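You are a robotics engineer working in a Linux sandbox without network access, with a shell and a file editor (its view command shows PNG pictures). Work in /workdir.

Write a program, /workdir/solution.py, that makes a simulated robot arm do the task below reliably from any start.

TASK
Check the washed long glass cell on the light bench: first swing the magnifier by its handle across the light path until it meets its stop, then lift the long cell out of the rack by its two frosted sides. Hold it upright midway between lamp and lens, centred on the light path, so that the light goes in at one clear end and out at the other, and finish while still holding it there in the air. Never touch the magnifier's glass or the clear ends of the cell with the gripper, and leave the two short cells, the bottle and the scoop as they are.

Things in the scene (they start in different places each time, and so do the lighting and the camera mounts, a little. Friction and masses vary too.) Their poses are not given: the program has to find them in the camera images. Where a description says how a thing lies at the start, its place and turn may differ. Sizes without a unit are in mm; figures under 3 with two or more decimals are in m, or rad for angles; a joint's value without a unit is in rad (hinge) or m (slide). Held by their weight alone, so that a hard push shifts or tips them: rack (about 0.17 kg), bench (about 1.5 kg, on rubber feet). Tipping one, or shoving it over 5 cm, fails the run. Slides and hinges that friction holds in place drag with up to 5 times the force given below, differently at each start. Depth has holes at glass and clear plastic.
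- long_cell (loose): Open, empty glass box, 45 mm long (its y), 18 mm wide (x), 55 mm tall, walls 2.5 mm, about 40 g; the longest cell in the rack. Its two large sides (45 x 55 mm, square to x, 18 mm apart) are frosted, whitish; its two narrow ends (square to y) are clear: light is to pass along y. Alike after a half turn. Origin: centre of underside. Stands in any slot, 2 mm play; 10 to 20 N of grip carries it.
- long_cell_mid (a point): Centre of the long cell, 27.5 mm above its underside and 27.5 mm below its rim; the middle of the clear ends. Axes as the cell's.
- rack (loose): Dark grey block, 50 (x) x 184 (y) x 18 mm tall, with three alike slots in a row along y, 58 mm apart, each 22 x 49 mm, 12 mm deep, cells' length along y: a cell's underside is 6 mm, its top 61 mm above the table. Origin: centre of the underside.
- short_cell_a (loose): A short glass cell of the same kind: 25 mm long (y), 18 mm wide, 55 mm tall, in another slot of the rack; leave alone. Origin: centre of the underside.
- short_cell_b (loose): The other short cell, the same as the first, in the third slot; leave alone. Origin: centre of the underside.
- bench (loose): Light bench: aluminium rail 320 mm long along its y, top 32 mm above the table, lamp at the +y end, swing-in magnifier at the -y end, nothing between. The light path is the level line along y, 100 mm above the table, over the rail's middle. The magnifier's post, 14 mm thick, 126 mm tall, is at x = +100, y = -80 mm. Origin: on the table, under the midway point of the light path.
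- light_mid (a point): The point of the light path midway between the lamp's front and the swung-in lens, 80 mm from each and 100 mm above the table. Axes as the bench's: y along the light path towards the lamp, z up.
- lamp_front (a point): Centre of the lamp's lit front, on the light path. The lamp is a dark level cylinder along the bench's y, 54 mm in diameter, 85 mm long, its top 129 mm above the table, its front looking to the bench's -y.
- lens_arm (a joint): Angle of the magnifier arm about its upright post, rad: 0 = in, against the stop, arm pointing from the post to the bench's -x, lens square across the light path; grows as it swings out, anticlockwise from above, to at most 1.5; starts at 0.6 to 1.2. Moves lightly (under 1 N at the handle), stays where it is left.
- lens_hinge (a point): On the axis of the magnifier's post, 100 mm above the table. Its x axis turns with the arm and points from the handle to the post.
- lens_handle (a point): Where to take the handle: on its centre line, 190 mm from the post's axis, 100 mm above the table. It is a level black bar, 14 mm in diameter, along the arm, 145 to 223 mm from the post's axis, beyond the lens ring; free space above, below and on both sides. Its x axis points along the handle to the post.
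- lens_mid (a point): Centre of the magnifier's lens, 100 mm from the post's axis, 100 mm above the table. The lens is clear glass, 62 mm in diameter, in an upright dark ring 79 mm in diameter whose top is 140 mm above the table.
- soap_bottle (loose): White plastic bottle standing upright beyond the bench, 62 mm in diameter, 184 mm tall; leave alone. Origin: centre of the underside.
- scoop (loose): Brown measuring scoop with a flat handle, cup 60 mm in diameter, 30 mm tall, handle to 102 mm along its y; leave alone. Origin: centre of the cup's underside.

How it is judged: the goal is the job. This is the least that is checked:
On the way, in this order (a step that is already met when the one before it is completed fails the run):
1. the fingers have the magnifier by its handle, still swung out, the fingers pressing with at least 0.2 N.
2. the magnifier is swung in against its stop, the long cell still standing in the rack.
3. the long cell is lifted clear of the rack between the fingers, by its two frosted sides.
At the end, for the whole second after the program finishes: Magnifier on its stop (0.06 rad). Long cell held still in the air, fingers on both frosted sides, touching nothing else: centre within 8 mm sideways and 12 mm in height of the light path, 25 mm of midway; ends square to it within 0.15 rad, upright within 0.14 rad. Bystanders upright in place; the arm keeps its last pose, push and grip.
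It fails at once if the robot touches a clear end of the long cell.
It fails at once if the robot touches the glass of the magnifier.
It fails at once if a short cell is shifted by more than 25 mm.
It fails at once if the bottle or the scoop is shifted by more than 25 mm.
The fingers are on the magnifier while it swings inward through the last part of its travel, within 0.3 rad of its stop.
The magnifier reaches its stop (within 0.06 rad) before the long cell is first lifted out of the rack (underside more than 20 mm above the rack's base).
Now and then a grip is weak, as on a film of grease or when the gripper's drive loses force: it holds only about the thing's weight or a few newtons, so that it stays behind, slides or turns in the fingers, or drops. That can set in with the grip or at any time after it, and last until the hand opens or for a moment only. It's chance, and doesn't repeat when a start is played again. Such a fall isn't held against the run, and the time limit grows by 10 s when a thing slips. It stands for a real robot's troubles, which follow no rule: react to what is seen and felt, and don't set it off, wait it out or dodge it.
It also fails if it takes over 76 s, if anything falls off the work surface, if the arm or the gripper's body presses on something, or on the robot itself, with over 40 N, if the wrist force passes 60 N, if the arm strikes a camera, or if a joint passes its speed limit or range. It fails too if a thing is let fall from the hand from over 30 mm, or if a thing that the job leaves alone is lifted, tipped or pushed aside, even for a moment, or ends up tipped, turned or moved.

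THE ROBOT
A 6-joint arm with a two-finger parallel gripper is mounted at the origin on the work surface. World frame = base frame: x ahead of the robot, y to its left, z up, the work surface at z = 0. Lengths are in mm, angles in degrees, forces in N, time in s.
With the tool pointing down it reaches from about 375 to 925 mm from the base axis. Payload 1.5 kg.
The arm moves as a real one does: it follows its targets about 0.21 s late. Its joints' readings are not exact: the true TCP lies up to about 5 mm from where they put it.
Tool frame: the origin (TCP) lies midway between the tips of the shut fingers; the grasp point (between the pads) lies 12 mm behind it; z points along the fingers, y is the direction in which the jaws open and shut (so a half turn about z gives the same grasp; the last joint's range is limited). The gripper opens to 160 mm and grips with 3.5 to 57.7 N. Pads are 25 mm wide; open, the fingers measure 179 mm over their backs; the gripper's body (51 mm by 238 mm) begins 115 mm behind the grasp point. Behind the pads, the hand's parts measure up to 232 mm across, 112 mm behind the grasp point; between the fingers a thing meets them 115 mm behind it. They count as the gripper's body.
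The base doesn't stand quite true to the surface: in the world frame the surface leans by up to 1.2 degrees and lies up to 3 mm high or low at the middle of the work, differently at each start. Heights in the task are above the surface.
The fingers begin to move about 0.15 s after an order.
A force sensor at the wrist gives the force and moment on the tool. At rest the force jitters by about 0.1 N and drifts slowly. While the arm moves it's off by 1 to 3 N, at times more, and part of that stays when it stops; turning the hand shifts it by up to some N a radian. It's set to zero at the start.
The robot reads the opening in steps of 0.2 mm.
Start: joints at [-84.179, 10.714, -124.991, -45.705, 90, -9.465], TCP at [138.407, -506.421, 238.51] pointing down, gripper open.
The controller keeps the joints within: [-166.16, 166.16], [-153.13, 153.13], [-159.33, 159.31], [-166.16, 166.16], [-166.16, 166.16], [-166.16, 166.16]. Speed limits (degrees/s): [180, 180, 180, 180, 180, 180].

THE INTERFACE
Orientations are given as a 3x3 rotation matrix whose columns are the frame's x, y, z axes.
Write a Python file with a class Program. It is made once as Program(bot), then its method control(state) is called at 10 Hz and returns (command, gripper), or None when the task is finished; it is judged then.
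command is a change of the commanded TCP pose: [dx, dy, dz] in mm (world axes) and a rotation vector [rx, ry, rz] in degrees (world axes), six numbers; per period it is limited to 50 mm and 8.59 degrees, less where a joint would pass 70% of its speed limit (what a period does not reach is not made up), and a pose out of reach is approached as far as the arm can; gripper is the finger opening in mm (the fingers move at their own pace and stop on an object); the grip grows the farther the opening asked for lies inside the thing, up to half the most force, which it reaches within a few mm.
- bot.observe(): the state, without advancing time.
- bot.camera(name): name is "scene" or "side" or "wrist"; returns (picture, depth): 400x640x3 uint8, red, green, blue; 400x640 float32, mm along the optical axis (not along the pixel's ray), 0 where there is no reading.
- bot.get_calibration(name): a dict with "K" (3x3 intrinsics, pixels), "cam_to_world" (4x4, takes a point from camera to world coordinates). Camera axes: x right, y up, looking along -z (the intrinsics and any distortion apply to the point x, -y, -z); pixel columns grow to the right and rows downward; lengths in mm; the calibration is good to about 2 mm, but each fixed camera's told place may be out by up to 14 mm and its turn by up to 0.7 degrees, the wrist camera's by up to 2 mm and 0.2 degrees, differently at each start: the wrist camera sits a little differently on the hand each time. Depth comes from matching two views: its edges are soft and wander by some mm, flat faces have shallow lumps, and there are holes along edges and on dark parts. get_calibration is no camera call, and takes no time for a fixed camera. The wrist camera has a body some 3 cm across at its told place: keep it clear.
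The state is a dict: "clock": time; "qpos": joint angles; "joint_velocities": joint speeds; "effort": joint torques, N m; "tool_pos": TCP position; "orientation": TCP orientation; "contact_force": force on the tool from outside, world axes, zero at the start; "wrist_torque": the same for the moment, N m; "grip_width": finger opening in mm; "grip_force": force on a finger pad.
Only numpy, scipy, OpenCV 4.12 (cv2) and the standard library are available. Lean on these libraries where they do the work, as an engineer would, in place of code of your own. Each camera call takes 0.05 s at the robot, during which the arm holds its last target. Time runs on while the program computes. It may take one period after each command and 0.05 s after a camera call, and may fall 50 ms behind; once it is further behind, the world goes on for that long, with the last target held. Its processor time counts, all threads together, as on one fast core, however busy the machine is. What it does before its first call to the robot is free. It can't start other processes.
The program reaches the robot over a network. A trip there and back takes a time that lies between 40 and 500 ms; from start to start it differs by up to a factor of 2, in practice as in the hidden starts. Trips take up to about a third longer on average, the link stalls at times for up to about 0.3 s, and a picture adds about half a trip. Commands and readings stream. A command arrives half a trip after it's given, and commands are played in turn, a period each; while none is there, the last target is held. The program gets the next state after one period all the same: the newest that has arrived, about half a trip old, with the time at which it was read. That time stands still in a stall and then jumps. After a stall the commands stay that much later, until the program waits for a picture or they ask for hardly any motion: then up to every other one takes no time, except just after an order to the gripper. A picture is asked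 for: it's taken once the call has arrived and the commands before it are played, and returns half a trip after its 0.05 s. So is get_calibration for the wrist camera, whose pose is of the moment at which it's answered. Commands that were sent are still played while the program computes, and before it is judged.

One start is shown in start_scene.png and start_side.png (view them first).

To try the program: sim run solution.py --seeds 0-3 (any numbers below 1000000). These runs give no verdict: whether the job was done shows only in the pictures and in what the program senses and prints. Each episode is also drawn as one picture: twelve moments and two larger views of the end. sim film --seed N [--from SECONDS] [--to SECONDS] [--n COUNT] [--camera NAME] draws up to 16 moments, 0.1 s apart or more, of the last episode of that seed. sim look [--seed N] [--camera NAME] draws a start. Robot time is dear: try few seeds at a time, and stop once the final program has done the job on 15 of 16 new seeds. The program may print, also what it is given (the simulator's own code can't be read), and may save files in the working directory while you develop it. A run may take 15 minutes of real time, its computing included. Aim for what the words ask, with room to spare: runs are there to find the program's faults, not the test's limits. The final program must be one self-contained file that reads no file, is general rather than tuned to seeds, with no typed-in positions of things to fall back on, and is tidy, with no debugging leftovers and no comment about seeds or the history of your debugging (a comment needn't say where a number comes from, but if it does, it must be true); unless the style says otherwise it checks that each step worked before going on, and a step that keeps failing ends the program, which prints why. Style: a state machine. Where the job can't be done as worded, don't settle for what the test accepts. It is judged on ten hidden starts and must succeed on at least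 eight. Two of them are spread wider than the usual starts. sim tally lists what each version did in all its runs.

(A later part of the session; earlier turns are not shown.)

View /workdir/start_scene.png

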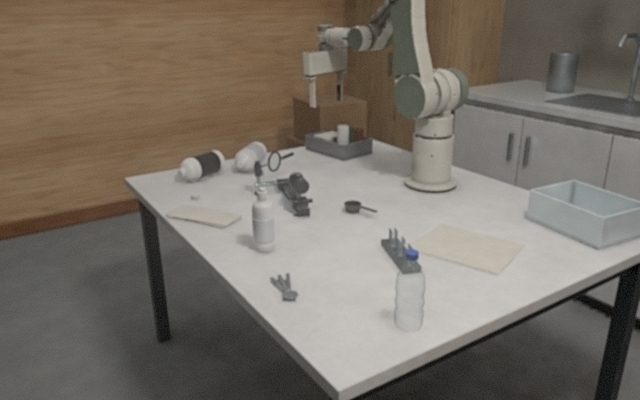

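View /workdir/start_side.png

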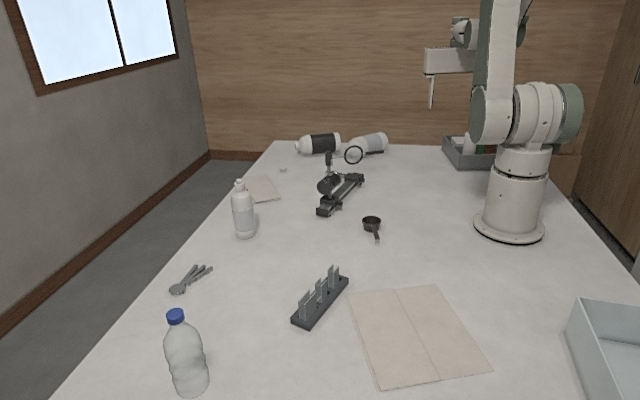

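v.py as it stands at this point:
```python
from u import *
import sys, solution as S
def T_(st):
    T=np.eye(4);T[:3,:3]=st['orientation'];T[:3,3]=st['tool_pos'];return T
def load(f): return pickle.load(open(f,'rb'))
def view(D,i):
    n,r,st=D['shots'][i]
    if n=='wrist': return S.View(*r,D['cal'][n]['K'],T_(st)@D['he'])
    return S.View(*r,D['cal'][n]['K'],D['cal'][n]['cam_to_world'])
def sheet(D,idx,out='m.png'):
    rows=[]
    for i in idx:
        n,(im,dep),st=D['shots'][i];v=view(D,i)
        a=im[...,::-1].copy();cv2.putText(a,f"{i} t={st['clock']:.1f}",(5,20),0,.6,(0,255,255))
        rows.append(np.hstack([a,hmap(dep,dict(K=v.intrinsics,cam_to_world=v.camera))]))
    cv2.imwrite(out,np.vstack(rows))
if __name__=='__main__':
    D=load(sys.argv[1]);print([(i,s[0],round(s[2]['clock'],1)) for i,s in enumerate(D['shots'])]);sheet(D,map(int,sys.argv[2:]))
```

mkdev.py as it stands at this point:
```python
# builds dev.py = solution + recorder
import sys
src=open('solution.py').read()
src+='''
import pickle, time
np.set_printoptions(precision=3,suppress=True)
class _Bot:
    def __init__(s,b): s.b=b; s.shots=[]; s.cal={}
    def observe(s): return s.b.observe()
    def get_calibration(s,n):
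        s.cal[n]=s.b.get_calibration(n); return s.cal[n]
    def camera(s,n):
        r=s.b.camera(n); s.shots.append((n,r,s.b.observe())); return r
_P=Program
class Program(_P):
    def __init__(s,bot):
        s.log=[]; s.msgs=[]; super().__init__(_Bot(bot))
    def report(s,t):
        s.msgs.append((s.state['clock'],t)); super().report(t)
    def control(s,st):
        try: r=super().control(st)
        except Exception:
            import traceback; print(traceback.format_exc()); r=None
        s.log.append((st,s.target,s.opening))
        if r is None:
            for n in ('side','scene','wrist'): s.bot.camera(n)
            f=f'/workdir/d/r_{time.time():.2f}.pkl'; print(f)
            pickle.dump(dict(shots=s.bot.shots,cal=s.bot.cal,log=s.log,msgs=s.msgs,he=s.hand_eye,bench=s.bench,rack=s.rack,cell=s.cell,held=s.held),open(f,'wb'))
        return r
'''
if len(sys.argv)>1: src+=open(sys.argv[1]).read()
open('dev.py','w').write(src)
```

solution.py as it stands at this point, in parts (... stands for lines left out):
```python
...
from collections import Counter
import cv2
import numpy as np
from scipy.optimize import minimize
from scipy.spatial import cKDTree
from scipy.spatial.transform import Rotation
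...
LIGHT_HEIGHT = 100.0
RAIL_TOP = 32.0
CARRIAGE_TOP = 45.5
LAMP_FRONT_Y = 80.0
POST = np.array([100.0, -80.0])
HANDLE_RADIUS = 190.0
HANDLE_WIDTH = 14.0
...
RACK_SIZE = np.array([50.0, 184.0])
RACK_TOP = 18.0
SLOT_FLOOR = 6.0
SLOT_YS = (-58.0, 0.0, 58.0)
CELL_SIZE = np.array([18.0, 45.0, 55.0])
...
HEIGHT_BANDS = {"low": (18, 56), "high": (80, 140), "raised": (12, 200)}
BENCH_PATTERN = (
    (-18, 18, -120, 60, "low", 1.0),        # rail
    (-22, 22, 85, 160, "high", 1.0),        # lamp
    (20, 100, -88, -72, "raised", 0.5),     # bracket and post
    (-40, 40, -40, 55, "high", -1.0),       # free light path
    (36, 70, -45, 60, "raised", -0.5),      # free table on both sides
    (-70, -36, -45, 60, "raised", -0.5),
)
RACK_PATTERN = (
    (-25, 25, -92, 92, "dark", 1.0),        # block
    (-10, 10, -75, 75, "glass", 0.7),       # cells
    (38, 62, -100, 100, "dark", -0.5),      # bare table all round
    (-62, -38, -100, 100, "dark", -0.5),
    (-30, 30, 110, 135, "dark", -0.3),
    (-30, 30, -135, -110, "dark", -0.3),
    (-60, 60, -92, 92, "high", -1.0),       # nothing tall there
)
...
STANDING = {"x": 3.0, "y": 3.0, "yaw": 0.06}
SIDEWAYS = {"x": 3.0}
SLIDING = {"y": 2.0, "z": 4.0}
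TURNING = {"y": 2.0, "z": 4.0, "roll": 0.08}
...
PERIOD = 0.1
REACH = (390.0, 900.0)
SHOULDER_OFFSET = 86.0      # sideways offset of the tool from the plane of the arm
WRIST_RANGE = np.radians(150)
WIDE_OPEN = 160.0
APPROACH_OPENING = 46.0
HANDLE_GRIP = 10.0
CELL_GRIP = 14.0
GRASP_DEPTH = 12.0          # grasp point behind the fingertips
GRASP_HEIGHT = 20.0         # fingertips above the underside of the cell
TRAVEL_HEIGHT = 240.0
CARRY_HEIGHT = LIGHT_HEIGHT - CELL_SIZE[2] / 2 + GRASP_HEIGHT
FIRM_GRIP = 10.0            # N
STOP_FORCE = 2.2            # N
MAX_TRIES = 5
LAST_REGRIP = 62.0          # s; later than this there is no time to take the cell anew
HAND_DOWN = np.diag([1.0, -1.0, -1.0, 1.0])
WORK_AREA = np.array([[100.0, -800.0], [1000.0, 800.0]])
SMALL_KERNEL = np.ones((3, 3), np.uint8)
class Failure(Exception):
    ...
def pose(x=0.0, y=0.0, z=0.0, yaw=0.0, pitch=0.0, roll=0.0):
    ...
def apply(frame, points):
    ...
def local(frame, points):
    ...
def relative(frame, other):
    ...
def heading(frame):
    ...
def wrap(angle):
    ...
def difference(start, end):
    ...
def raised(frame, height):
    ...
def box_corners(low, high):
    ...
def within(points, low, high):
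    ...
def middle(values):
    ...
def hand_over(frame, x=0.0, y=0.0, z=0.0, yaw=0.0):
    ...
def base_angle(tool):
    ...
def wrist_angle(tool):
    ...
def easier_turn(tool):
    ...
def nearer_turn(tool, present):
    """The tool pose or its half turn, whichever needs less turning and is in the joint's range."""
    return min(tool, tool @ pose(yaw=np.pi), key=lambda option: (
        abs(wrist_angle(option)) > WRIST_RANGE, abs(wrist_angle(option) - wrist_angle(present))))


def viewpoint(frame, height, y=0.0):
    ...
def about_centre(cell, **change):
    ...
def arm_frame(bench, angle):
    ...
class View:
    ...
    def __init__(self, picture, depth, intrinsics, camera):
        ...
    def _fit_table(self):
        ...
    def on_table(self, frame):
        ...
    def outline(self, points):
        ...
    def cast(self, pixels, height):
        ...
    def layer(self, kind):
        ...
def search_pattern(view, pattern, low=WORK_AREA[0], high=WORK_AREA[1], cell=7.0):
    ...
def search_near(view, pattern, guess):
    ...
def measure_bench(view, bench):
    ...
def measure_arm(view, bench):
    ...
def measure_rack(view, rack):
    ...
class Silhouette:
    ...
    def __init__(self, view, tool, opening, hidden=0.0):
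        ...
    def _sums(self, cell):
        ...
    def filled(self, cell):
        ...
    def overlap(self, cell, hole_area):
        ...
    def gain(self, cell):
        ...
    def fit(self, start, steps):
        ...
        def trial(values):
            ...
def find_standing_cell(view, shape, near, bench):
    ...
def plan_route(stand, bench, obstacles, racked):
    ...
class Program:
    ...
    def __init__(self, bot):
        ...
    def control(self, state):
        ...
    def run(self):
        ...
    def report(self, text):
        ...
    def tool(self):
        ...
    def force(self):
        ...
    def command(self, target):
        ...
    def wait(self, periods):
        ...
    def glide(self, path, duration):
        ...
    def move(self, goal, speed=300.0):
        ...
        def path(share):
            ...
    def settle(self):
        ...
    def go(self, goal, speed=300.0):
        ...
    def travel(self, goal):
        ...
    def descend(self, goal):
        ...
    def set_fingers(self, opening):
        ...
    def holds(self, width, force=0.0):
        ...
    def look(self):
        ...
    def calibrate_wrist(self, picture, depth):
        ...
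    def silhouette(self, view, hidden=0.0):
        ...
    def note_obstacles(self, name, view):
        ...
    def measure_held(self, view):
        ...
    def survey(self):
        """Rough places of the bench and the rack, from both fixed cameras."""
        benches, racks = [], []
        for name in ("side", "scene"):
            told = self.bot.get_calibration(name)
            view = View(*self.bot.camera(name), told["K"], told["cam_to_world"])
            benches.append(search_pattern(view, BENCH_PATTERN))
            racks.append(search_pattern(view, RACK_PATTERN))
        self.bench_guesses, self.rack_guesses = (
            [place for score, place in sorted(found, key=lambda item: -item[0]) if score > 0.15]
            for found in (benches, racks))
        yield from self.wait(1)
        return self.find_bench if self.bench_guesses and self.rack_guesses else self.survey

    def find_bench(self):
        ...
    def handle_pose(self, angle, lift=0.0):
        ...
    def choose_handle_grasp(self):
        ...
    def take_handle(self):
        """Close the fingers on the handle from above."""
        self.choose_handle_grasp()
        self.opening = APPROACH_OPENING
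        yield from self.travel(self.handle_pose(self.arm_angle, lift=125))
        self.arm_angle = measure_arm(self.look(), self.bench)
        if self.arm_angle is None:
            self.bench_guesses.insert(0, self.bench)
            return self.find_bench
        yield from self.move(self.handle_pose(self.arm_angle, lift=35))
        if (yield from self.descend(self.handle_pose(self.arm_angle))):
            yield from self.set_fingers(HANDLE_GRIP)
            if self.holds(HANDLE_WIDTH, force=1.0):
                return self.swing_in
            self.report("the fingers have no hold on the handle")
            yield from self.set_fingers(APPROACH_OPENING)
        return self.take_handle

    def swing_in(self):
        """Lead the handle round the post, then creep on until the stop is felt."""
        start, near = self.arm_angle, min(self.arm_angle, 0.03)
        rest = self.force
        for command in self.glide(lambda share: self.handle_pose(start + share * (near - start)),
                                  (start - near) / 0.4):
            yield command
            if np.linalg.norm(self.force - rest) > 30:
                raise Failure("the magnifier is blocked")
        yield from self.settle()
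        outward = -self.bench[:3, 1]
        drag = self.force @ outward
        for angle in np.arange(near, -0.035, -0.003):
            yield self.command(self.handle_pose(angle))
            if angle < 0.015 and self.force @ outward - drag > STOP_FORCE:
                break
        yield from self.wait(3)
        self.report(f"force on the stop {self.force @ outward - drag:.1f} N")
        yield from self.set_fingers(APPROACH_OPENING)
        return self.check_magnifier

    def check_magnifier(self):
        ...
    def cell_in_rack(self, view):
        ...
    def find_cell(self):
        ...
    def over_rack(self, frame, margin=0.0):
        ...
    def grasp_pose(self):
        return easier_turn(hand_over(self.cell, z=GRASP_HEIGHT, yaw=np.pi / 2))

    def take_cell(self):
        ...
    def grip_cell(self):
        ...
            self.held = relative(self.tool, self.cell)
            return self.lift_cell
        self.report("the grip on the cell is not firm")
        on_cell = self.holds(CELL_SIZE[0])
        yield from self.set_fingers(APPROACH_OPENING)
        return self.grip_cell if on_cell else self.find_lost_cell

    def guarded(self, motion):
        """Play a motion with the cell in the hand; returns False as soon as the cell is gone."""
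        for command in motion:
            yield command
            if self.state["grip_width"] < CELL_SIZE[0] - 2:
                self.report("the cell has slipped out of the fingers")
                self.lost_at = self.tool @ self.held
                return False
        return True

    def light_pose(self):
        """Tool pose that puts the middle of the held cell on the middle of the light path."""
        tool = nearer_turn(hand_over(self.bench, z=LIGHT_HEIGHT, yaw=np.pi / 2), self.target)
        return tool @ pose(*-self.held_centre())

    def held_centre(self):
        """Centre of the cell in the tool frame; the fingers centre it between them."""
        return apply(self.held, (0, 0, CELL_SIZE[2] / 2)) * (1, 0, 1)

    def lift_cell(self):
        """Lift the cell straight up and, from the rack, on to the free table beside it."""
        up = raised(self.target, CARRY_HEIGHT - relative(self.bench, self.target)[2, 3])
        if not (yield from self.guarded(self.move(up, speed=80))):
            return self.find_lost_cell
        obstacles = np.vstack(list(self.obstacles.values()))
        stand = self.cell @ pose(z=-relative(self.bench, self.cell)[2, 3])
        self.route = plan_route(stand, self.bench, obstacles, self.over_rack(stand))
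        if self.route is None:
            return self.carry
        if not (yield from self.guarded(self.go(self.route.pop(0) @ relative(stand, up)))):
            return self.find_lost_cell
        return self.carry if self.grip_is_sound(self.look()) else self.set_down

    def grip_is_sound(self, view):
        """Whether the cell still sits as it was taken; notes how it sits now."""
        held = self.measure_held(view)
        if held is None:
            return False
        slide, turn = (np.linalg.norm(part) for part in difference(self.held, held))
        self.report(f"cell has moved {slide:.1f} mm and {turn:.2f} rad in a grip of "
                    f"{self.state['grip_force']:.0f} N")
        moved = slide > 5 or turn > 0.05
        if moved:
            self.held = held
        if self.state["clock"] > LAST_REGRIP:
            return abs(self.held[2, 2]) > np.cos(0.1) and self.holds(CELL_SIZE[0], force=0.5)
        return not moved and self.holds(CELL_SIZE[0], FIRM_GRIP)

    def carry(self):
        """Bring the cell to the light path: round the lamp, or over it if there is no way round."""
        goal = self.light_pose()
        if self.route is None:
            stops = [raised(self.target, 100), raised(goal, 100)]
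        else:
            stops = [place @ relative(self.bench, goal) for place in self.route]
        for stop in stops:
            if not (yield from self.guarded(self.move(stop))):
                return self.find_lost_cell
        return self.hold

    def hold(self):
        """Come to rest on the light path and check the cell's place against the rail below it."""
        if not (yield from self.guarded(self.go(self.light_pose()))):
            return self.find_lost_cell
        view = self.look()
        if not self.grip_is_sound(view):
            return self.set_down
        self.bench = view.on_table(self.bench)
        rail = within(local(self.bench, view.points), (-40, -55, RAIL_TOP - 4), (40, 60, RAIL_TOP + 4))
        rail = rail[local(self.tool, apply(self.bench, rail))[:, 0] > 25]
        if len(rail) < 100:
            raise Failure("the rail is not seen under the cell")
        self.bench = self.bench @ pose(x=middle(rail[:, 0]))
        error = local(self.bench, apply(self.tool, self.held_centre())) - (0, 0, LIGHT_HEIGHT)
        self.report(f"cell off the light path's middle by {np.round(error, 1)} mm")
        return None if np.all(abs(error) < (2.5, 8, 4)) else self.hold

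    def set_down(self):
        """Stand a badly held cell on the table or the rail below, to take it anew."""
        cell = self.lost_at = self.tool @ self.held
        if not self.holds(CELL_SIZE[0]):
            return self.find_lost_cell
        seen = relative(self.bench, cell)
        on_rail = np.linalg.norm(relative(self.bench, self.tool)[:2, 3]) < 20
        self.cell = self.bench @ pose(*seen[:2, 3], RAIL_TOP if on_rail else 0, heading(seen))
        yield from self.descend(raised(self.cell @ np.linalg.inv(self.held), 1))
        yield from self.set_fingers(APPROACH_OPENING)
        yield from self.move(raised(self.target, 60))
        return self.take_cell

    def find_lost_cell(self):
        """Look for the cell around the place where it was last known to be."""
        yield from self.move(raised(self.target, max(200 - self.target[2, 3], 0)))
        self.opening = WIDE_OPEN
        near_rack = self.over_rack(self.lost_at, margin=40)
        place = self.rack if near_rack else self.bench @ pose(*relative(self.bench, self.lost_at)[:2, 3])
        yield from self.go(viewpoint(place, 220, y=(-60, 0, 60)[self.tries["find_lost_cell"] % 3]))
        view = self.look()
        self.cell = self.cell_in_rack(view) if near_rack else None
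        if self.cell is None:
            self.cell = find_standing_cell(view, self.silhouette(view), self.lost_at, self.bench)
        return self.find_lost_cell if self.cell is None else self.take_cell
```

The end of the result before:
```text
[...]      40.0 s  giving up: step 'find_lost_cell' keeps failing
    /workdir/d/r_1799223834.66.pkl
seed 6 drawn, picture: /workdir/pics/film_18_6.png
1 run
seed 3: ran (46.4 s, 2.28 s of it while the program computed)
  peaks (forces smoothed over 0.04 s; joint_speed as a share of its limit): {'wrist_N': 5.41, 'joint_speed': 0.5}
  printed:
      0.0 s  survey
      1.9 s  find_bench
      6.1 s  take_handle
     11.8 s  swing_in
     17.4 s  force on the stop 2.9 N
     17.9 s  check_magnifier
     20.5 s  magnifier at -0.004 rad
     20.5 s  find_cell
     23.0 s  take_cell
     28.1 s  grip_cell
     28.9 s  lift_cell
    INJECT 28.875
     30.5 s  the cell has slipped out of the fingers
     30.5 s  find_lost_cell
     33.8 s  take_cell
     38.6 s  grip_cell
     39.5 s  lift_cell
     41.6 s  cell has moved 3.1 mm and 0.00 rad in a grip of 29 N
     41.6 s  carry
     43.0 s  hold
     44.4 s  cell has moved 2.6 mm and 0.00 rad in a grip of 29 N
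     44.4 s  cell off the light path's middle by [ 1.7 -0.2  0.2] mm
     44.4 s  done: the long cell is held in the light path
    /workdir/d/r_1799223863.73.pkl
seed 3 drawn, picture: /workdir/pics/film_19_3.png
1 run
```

```bash
cd /workdir; python3 - <<'E'
from v import *
o=[]
for f in ['d/r_1799223806.35.pkl','d/r_1799223834.66.pkl']:
    D=load(f);sheet(D,[8,9],'t.png');o.append(cv2.imread('t.png'))
cv2.imwrite('m.png',np.vstack(o))
D=load('d/r_1799223777.08.pkl');print([(round(s['clock'],1),round(s['grip_force'],1),round(s['grip_width'],1)) for s,_,_ in D['log'] if 34.8<s['clock']<37.2]); print(min(s['qpos'][2] for s,_,_ in D['log']))
E
```

View /workdir/m.png

```text
[(34.8, 0.0, 46.0), (34.9, 0.0, 46.0), (35.0, 0.0, 46.0), (35.1, 0.0, 44.5), (35.2, 0.0, 27.2), (35.3, 28.8, 17.8), (35.4, 28.8, 17.8), (35.5, 5.1, 18.0), (35.6, 1.1, 18.0), (35.7, 1.0, 18.0), (35.8, 1.0, 18.0), (35.9, 0.0, 20.4), (36.0, 0.0, 35.1), (36.1, 0.0, 44.7), (36.2, 0.0, 45.8), (36.3, 0.0, 46.0), (36.4, 0.0, 46.0), (36.5, 0.0, 44.5), (36.6, 0.0, 30.4), (36.7, 28.8, 17.8), (36.8, 28.8, 17.8), (36.9, 28.8, 17.8), (37.0, 28.8, 17.8), (37.1, 28.8, 17.8)]
-150.86127325009912
```

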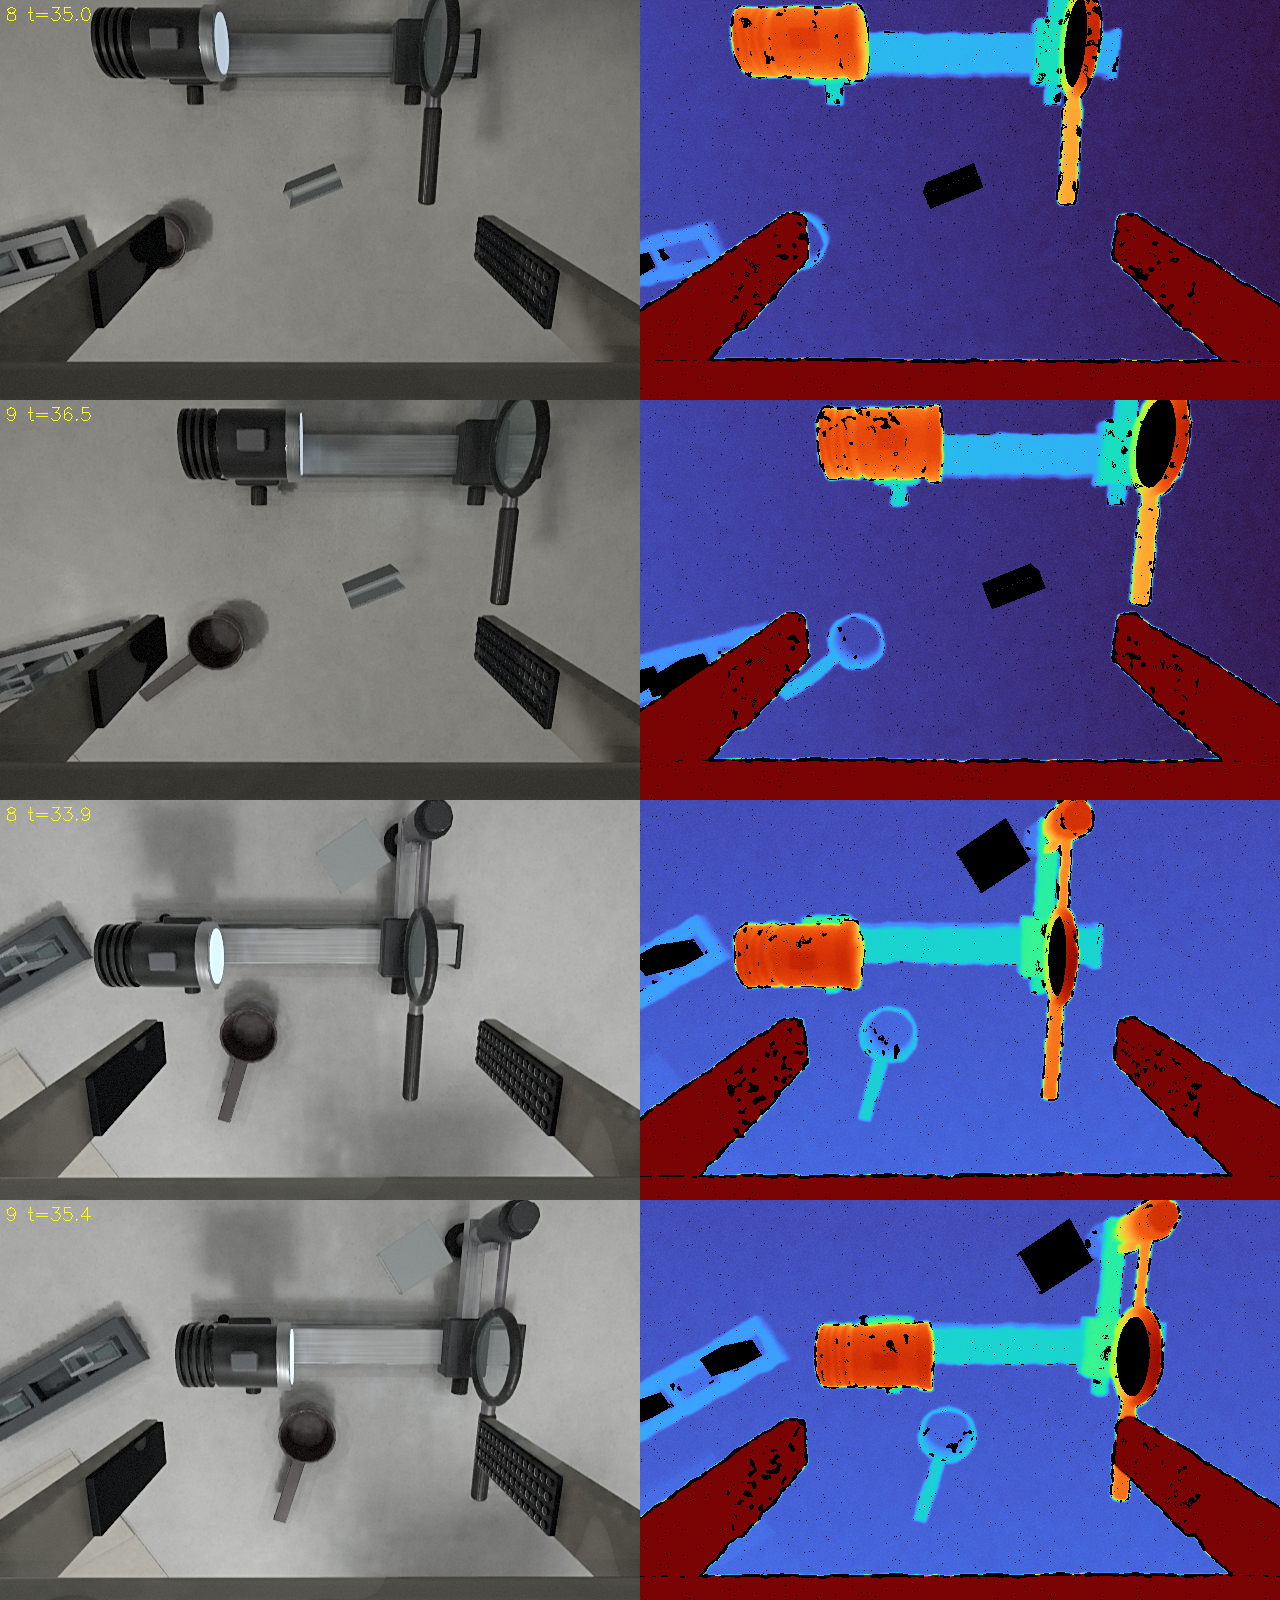

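```bash
cd /workdir; python3 - <<'E'
s=open('solution.py').read()
def rep(a,b):
    global s
    assert s.count(a)==1,a
    s=s.replace(a,b)
rep('''    return min(tool, tool @ pose(yaw=np.pi), key=lambda option: (
        abs(wrist_angle(option)) > WRIST_RANGE, abs(wrist_angle(option) - wrist_angle(present))))
''','''    def cost(option):
        angle = wrist_angle(option)
        return abs(angle) > WRIST_RANGE, abs(angle - wrist_angle(present)) + 0.3 * abs(angle)

    return min(tool, tool @ pose(yaw=np.pi), key=cost)
''')
rep("return easier_turn(hand_over(self.cell, z=GRASP_HEIGHT, yaw=np.pi / 2))","return nearer_turn(hand_over(self.cell, z=GRASP_HEIGHT, yaw=np.pi / 2), self.target)")
rep("FIRM_GRIP = 10.0","CARRY_SPEED = 200.0\nFIRM_GRIP = 10.0")
rep('''            racks.append(search_pattern(view, RACK_PATTERN))
''','''            racks.append(search_pattern(view, RACK_PATTERN))
            self.obstacles[name] = within(view.points[view.smooth], (*WORK_AREA[0], 165), (*WORK_AREA[1], 215))
''')
rep('"""Rough places of the bench and the rack, from both fixed cameras."""','"""Rough places of the bench, the rack and tall things, from both fixed cameras."""')
a=s.index('    def guarded(');b=s.index('    def light_pose')
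s=s[:a]+'''    def stand_under(self, cell):
        """Upright pose on the rail or the table below a pose of the cell."""
        seen = relative(self.bench, cell)
        on_rail = abs(seen[0, 3]) < 8 and abs(seen[1, 3]) < 30
        return self.bench @ pose(*seen[:2, 3], RAIL_TOP if on_rail else 0, heading(seen))

    def room_at(self, stand):
        """Whether the cell, the open fingers and the gripper's body fit at a place."""
        seen = local(stand, np.vstack(list(self.obstacles.values())))
        return (len(within(seen, (-38, -28, 8), (38, 28, 300))) < 3
                and len(within(seen, (-135, -40, 138), (135, 40, 300))) < 3)

    def guarded(self, motion):
        """Play a motion with the cell in the hand; on trouble, returns the state that deals with it."""
        for command in motion:
            yield command
            if not self.holds(CELL_SIZE[0]):
                self.report("the cell has slipped out of the fingers")
                self.lost_at = self.tool @ self.held
                return self.find_lost_cell
            if (not self.holds(CELL_SIZE[0], FIRM_GRIP) and self.state["clock"] < LAST_REGRIP
                    and self.room_at(self.stand_under(self.target @ self.held))):
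                self.report("the grip has gone weak")
                return self.set_down
        return None

'''+s[b:]
a=s.index('    def lift_cell(');b=s.index('    def grip_is_sound')
s=s[:a]+'''    def lift_cell(self):
        """Lift the cell straight up and, from the rack, on to the free table beside it."""
        up = raised(self.target, CARRY_HEIGHT - relative(self.bench, self.target)[2, 3])
        stand = self.cell @ pose(z=-relative(self.bench, self.cell)[2, 3])
        self.route = plan_route(stand, self.bench, np.vstack(list(self.obstacles.values())),
                                self.over_rack(stand))
        if trouble := (yield from self.guarded(self.move(up, speed=80))):
            return trouble
        if self.route is None:
            return self.carry
        aside = self.route.pop(0) @ relative(stand, up)
        if trouble := (yield from self.guarded(self.go(aside, CARRY_SPEED))):
            return trouble
        return self.carry if self.grip_is_sound(self.look()) else self.set_down

'''+s[b:]
rep('''            if not (yield from self.guarded(self.move(stop))):
                return self.find_lost_cell
''','''            if trouble := (yield from self.guarded(self.move(stop, CARRY_SPEED))):
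                return trouble
''')
rep('''        if not (yield from self.guarded(self.go(self.light_pose()))):
            return self.find_lost_cell
''','''        if trouble := (yield from self.guarded(self.go(self.light_pose(), CARRY_SPEED))):
            return trouble
''')
a=s.index('    def set_down(');b=s.index('    def find_lost_cell')
s=s[:a]+'''    def set_down(self):
        """Stand a badly held cell on the table or the rail below, to take it anew."""
        held = self.measure_held(self.look())
        if held is not None:
            self.held = held
        self.cell = self.lost_at = self.stand_under(self.target @ self.held)
        if not self.holds(CELL_SIZE[0]):
            return self.find_lost_cell
        yield from self.descend(raised(self.cell @ np.linalg.inv(self.held), 1))
        yield from self.set_fingers(APPROACH_OPENING)
        yield from self.move(raised(self.target, 60))
        return self.take_cell

'''+s[b:]
a=s.index('    def find_lost_cell')
s=s[:a]+'''    def find_lost_cell(self):
        """Look for the cell around the place where it was last known to be."""
        yield from self.move(raised(self.target, max(200 - self.target[2, 3], 0)))
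        self.opening = WIDE_OPEN
        near_rack = self.over_rack(self.lost_at, margin=40)
        place = self.rack if near_rack else self.bench @ pose(*relative(self.bench, self.lost_at)[:2, 3])
        for shift in (0, 70, -70):
            yield from self.go(viewpoint(place, 220, y=shift))
            view = self.look()
            self.cell = self.cell_in_rack(view) if near_rack else None
            if self.cell is not None:
                return self.take_cell
            self.cell = find_standing_cell(view, self.silhouette(view), self.lost_at, self.bench)
            if self.cell is not None:
                if not self.room_at(self.cell):
                    raise Failure("there is no room for the hand where the cell now stands")
                return self.take_cell
        raise Failure("the cell has toppled or is out of sight, so it can't be taken upright")
'''
rep('''            yield from self.set_fingers(APPROACH_OPENING)
        return self.take_handle''','''            yield from self.set_fingers(APPROACH_OPENING)
        return self.take_handle''')
open('solution.py','w').write(s)
E
python3 - <<'E'
from v import *
for f in sorted(glob.glob('d/r_*')):
    D=load(f);g=[(round(s['clock'],1),round(s['grip_force'],1)) for s,_,o in D['log'] if o<13 and s['grip_width']<15.5]
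    v=view(D,0);O=S.within(v.points[v.smooth],(100,-800,165),(1000,800,215));v=view(D,1);O2=S.within(v.points[v.smooth],(100,-800,165),(1000,800,215))
    print(f,min(x[1] for x in g[3:]),{tuple(x) for x in (np.vstack([O,O2])[:,:2]//100).astype(int).tolist()})
E
python3 mkdev.py; sim run dev.py --seeds 10-17 | grep -v -e drawn -e 'survey' -e find_bench
```

```text
d/r_1799223427.29.pkl 28.8 {(6, 6), (7, 6), (7, 1)}
d/r_1799223427.68.pkl 28.8 {(6, 6), (8, 2), (7, 6)}
d/r_1799223595.89.pkl 28.8 {(6, 6), (7, 6), (7, 1)}
d/r_1799223598.14.pkl 28.8 {(6, 6), (8, 2), (7, 6), (7, 2)}
d/r_1799223598.67.pkl 28.8 {(6, 6), (7, 6), (7, 1)}
d/r_1799223599.09.pkl 28.8 {(6, 6), (7, 6), (7, 1), (8, 1)}
d/r_1799223617.03.pkl 28.8 {(6, 6), (7, 6), (7, 1), (7, 2)}
d/r_1799223620.96.pkl 28.8 {(6, 6), (7, 6), (7, 1)}
d/r_1799223777.08.pkl 28.8 {(6, 6), (7, 6), (7, 1)}
d/r_1799223806.35.pkl 28.8 {(6, 6), (7, 6), (7, 1), (8, 1)}
d/r_1799223808.69.pkl 28.8 {(6, 6), (7, 6), (7, 1)}
d/r_1799223834.66.pkl 28.8 {(6, 6), (7, 6), (7, 2)}
d/r_1799223863.73.pkl 28.8 {(6, 6), (7, 6), (7, 1)}
seed 10: ran (35.99 s, 2.04 s of it while the program computed)
  peaks (forces smoothed over 0.04 s; joint_speed as a share of its limit): {'wrist_N': 8.04, 'joint_speed': 0.52}
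  printed:
      6.1 s  take_handle
     11.0 s  swing_in
     16.3 s  force on the stop 4.4 N
     16.9 s  check_magnifier
     19.3 s  magnifier at -0.005 rad
     19.3 s  find_cell
     21.6 s  take_cell
     26.6 s  grip_cell
     27.4 s  the grip on the cell is not firm
     27.9 s  grip_cell
     28.7 s  lift_cell
     31.1 s  cell has moved 0.9 mm and 0.00 rad in a grip of 29 N
     31.1 s  carry
     32.6 s  hold
     34.0 s  cell has moved 0.8 mm and 0.00 rad in a grip of 29 N
     34.0 s  cell off the light path's middle by [-1.1 -0.  -0.5] mm
     34.0 s  done: the long cell is held in the light path
    /workdir/d/r_1799223956.48.pkl
seed 11: ran (38.34 s, 2.09 s of it while the program computed)
  peaks (forces smoothed over 0.04 s; joint_speed as a share of its limit): {'wrist_N': 11.17, 'joint_speed': 0.54}
  printed:
      6.1 s  take_handle
     10.9 s  swing_in
     17.2 s  force on the stop 4.1 N
     17.8 s  check_magnifier
     20.3 s  magnifier at -0.001 rad
     20.3 s  find_cell
     23.4 s  take_cell
     28.5 s  grip_cell
     29.3 s  lift_cell
     31.6 s  cell has moved 1.2 mm and 0.00 rad in a grip of 29 N
     31.6 s  carry
     34.8 s  hold
     36.2 s  cell has moved 1.2 mm and 0.00 rad in a grip of 29 N
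     36.2 s  cell off the light path's middle by [-1.8  0.4 -0.6] mm
     36.2 s  done: the long cell is held in the light path
    /workdir/d/r_1799223957.55.pkl
seed 12: ran (35.93 s, 2.08 s of it while the program computed)
  peaks (forces smoothed over 0.04 s; joint_speed as a share of its limit): {'wrist_N': 9.73, 'joint_speed': 0.5}
  printed:
      6.4 s  take_handle
     11.6 s  swing_in
     18.1 s  force on the stop 3.9 N
     18.7 s  check_magnifier
     21.1 s  magnifier at 0.002 rad
     21.1 s  find_cell
     23.1 s  take_cell
     28.2 s  grip_cell
     29.0 s  lift_cell
     31.3 s  cell has moved 1.2 mm and 0.00 rad in a grip of 29 N
     31.3 s  carry
     32.3 s  hold
     33.9 s  cell has moved 1.2 mm and 0.00 rad in a grip of 29 N
     33.9 s  cell off the light path's middle by [ 0.9 -0.  -0.8] mm
     33.9 s  done: the long cell is held in the light path
    /workdir/d/r_1799223956.18.pkl
seed 13: ran (37.27 s, 2.06 s of it while the program computed)
  peaks (forces smoothed over 0.04 s; joint_speed as a share of its limit): {'wrist_N': 10.6, 'joint_speed': 0.51}
  printed:
      6.0 s  take_handle
     11.1 s  swing_in
     17.5 s  force on the stop 4.6 N
     18.1 s  check_magnifier
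     20.6 s  magnifier at -0.002 rad
     20.6 s  find_cell
     23.3 s  take_cell
     28.7 s  grip_cell
     29.5 s  lift_cell
     31.8 s  cell has moved 0.9 mm and 0.00 rad in a grip of 29 N
     31.8 s  carry
     33.8 s  hold
     35.2 s  cell has moved 0.9 mm and 0.00 rad in a grip of 29 N
     35.2 s  cell off the light path's middle by [0.9 0.4 0. ] mm
     35.2 s  done: the long cell is held in the light path
    /workdir/d/r_1799223956.28.pkl
seed 14: ran (34.1 s, 2.08 s of it while the program computed)
  peaks (forces smoothed over 0.04 s; joint_speed as a share of its limit): {'wrist_N': 7.01, 'joint_speed': 0.5}
  printed:
      5.9 s  take_handle
     11.0 s  swing_in
     16.1 s  force on the stop 5.6 N
     16.6 s  check_magnifier
     18.9 s  magnifier at -0.002 rad
     18.9 s  find_cell
     21.0 s  take_cell
     25.8 s  grip_cell
     26.6 s  lift_cell
     28.8 s  cell has moved 0.6 mm and 0.00 rad in a grip of 29 N
     28.8 s  carry
     30.8 s  hold
     32.2 s  cell has moved 0.6 mm and 0.00 rad in a grip of 29 N
     32.2 s  cell off the light path's middle by [-0.7 -0.1 -0.5] mm
     32.2 s  done: the long cell is held in the light path
    /workdir/d/r_1799223981.84.pkl
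seed 15: ran (35.61 s, 2.05 s of it while the program computed)
  peaks (forces smoothed over 0.04 s; joint_speed as a share of its limit): {'wrist_N': 6.25, 'joint_speed': 0.51}
  printed:
      5.9 s  take_handle
     11.6 s  swing_in
     16.9 s  force on the stop 4.2 N
     17.5 s  check_magnifier
     19.9 s  magnifier at 0.003 rad
     19.9 s  find_cell
     22.3 s  take_cell
     27.3 s  grip_cell
     28.1 s  lift_cell
     30.5 s  cell has moved 0.4 mm and 0.00 rad in a grip of 29 N
     30.5 s  carry
     32.1 s  hold
     33.6 s  cell has moved 0.4 mm and 0.00 rad in a grip of 29 N
     33.6 s  cell off the light path's middle by [-0.8  0.3 -0.9] mm
     33.6 s  done: the long cell is held in the light path
    /workdir/d/r_1799223983.44.pkl
seed 16: ran (34.04 s, 2.09 s of it while the program computed)
  peaks (forces smoothed over 0.04 s; joint_speed as a share of its limit): {'wrist_N': 10.0, 'joint_speed': 0.5}
  printed:
      5.8 s  take_handle
     10.3 s  swing_in
     14.6 s  force on the stop 5.3 N
     15.1 s  check_magnifier
     17.4 s  magnifier at 0.001 rad
     17.4 s  find_cell
     20.3 s  take_cell
     25.1 s  grip_cell
     25.9 s  lift_cell
     28.2 s  cell has moved 2.1 mm and 0.00 rad in a grip of 29 N
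     28.2 s  carry
     30.8 s  hold
     32.1 s  cell has moved 2.1 mm and 0.00 rad in a grip of 29 N
     32.1 s  cell off the light path's middle by [-1.8  0.3 -1. ] mm
     32.1 s  done: the long cell is held in the light path
    /workdir/d/r_1799223981.33.pkl
seed 17: ran (36.47 s, 2.19 s of it while the program computed)
  peaks (forces smoothed over 0.04 s; joint_speed as a share of its limit): {'wrist_N': 15.62, 'joint_speed': 0.55}
  printed:
      6.3 s  take_handle
     11.1 s  swing_in
     17.1 s  force on the stop 4.9 N
     17.7 s  check_magnifier
     20.1 s  magnifier at -0.002 rad
     20.1 s  find_cell
     22.5 s  take_cell
     27.5 s  grip_cell
     28.3 s  lift_cell
     30.6 s  cell has moved 1.0 mm and 0.00 rad in a grip of 29 N
     30.6 s  carry
     33.1 s  hold
     34.5 s  cell has moved 0.9 mm and 0.00 rad in a grip of 29 N
     34.5 s  cell off the light path's middle by [ 1.3  0.3 -0.5] mm
     34.5 s  done: the long cell is held in the light path
    /workdir/d/r_1799223984.06.pkl
8 run
```

```bash
cd /workdir; cat > a4.py <<'E'
from v import *
import sys
fs=sorted(glob.glob('d/r_*'))[-int(sys.argv[1]):];tiles=[]
for f in fs:
    D=load(f);t=np.array([s['clock'] for s,_,_ in D['log']]);F=np.array([s['contact_force'] for s,_,_ in D['log']]);q=np.array([s['qpos'] for s,_,_ in D['log']])
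    ms=[m for m in D['msgs'] if ' ' not in m[1]]+[(99,'')];o=[]
    for (a,n),(b,_) in zip(ms,ms[1:]):
        m=(t>=a)&(t<=b)
        if n in('swing_in','grip_cell','lift_cell'): o.append(f"{n}{abs(F[m]-F[m][0]).max(0).round(1)}")
    v=view(D,2);b0=S.measure_bench(v,D['bench']);b1=S.measure_bench(view(D,4),D['bench']);d=S.relative(b0,b1)
    print(f[-9:],D['bench'][:2,3].round(),round(np.degrees(S.heading(D['bench']))),*o,'bench',d[:2,3].round(1),round(S.heading(d),3),'q3',q[:,2].min().round(),'q6',abs(q[:,5]).max().round())
    im=D['shots'][-1][1][0][...,::-1][:380,200:440];n,(sim,_),_=D['shots'][-3];sv=view(D,-3)
    c=sv.outline(S.apply(D['bench'],[(0,0,100)]*3))[0].astype(int);cr=cv2.resize(sim[...,::-1][c[1]-45:c[1]+45,c[0]-40:c[0]+40],(240,270),interpolation=cv2.INTER_CUBIC)
    tiles.append(np.vstack([im,cr]))
while len(tiles)%8: tiles.append(tiles[0]*0)
cv2.imwrite('m.png',np.vstack([np.hstack(tiles[i:i+8]) for i in range(0,len(tiles),8)]))
E
python3 a4.py 8; python3 - <<'E'
from v import *
D=load('d/r_1799223984.06.pkl')
for st,tg,op in D['log'][::2]:
    if 10<st['clock']<18:
      A=S.local(S.arm_frame(D['bench'],0),st['tool_pos']);an=np.arctan2(-A[1],-A[0]);F=S.arm_frame(D['bench'],an)[:3,:3].T@st['contact_force']
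      print(f"{st['clock']:.2f} {an:.3f} r={np.hypot(*A[:2]):.1f} z={A[2]:.1f} {op}",F.round(1))
E
```

View /workdir/m.png

```text
56.18.pkl [456.  63.] -16 swing_in[9.6 4.2 4.9] grip_cell[0.3 0.1 0.8] lift_cell[1.4 1.1 2. ] bench [0.4 1.7] -0.011 q3 -150.0 q6 118.0
56.28.pkl [ 590. -119.] -13 swing_in[8.7 5.  7.1] grip_cell[0.2 0.2 1. ] lift_cell[1.2 0.7 2.5] bench [0.9 0.3] 0.003 q3 -136.0 q6 97.0
56.48.pkl [ 523. -103.] -16 swing_in[7.1 3.5 6.2] grip_cell[0.3 0.1 0.4] grip_cell[0.1 0.  0.1] lift_cell[1.4 0.6 1.3] bench [0.6 1. ] 0.0 q3 -153.0 q6 116.0
57.55.pkl [ 522. -132.] -19 swing_in[6.4 5.6 8. ] grip_cell[0.2 0.3 0.6] lift_cell[1.5 0.9 2. ] bench [0.7 1.2] -0.007 q3 -147.0 q6 94.0
81.33.pkl [ 531. -161.] -11 swing_in[4.3 8.7 7.5] grip_cell[0.1 0.5 1. ] lift_cell[1.3 1.1 2.2] bench [ 0.1 -0.9] -0.001 q3 -148.0 q6 81.0
81.84.pkl [495.  17.] 2 swing_in[2.2 6.7 4.7] grip_cell[0.3 0.1 1.3] lift_cell[1.4 0.9 2.6] bench [ 0.4 -0. ] -0.003 q3 -153.0 q6 106.0
83.44.pkl [ 497. -124.] -19 swing_in[2.7 3.2 5.5] grip_cell[0.5 0.2 1.1] lift_cell[1.7 1.  2.4] bench [0.3 1.1] -0.008 q3 -153.0 q6 128.0
84.06.pkl [523. -50.] -10 swing_in[10.   3.2 12.1] grip_cell[0.3 0.3 0.5] lift_cell[1.2 1.  2. ] bench [-0.5 -0.4] 0.001 q3 -148.0 q6 96.0
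10.08 0.934 r=188.5 z=89.2 46.0 [-3.1 -1.4 -0.4]
10.28 0.939 r=188.3 z=88.8 10.0 [-3.1 -1.5  0.2]
10.47 0.937 r=188.3 z=88.4 10.0 [-3.1 -1.5  0.1]
10.68 0.936 r=188.4 z=88.1 10.0 [-3.2 -1.4  0.1]
10.88 0.937 r=188.4 z=88.0 10.0 [-3.2 -1.7  0.3]
11.08 0.937 r=188.4 z=88.0 10.0 [-3.1 -1.7  0.5]
11.28 0.937 r=188.4 z=88.0 10.0 [-3.3 -2.   0.5]
11.48 0.929 r=188.4 z=87.9 10.0 [-3.4 -2.   3.4]
11.68 0.891 r=188.4 z=88.0 10.0 [-4.4 -2.3  3.1]
11.88 0.821 r=188.5 z=88.0 10.0 [-3.5 -2.6  3. ]
12.08 0.731 r=188.5 z=88.1 10.0 [-4.2 -3.7  3.5]
12.28 0.626 r=188.6 z=88.2 10.0 [-4.9 -1.6  3. ]
12.48 0.513 r=188.7 z=88.2 10.0 [-6.7 -2.   4.9]
12.68 0.397 r=188.8 z=88.2 10.0 [-7.2 -1.8  6.5]
12.88 0.287 r=188.9 z=88.2 10.0 [-8.3 -2.1  7.8]
13.08 0.189 r=189.0 z=88.2 10.0 [-9.2 -2.5 10.5]
13.28 0.110 r=189.1 z=88.2 10.0 [-10.1  -2.1  11.3]
13.48 0.058 r=189.1 z=88.2 10.0 [-10.4  -2.5  11.9]
13.68 0.038 r=189.1 z=88.2 10.0 [-10.2  -2.3  11.6]
13.88 0.035 r=189.1 z=88.2 10.0 [-10.3  -2.4  11.4]
14.08 0.035 r=189.1 z=88.2 10.0 [-10.2  -2.4  11.6]
14.28 0.034 r=189.1 z=88.2 10.0 [-10.3  -2.4  11.4]
14.48 0.034 r=189.1 z=88.2 10.0 [-10.3  -2.4  11.6]
14.68 0.034 r=189.1 z=88.2 10.0 [-10.2  -2.4  11.6]
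14.79 0.034 r=189.1 z=88.2 10.0 [-10.2  -2.2  11.5]
15.08 0.034 r=189.1 z=88.2 10.0 [-10.2  -2.2  11.4]
15.28 0.034 r=189.1 z=88.2 10.0 [-10.3  -2.3  11.6]
15.48 0.031 r=189.1 z=88.2 10.0 [-10.2  -2.3  11.7]
15.68 0.025 r=189.1 z=88.2 10.0 [-10.4  -2.3  12. ]
15.88 0.019 r=189.1 z=88.2 10.0 [-10.4  -2.2  12. ]
16.08 0.013 r=189.1 z=88.2 10.0 [-10.4  -2.5  12.1]
16.28 0.007 r=189.1 z=88.2 10.0 [-10.8  -2.4  12.3]
16.48 0.001 r=189.1 z=88.2 10.0 [-10.4  -2.4  12.5]
16.68 -0.002 r=189.1 z=88.2 10.0 [-10.3  -3.9  11.9]
16.88 -0.003 r=189.1 z=88.3 10.0 [-9.7 -6.1 10.3]
17.07 -0.003 r=189.1 z=88.3 46.0 [-9.2 -7.6  9. ]
17.28 -0.003 r=189.1 z=88.4 46.0 [-9.  -7.9  8.8]
17.48 -0.025 r=187.8 z=88.3 46.0 [-1.1 -1.8  0.2]
17.68 -0.026 r=187.9 z=88.1 46.0 [-1.7 -1.4  0.2]
17.88 -0.026 r=188.0 z=87.9 46.0 [-1.3 -1.6  0.1]
```

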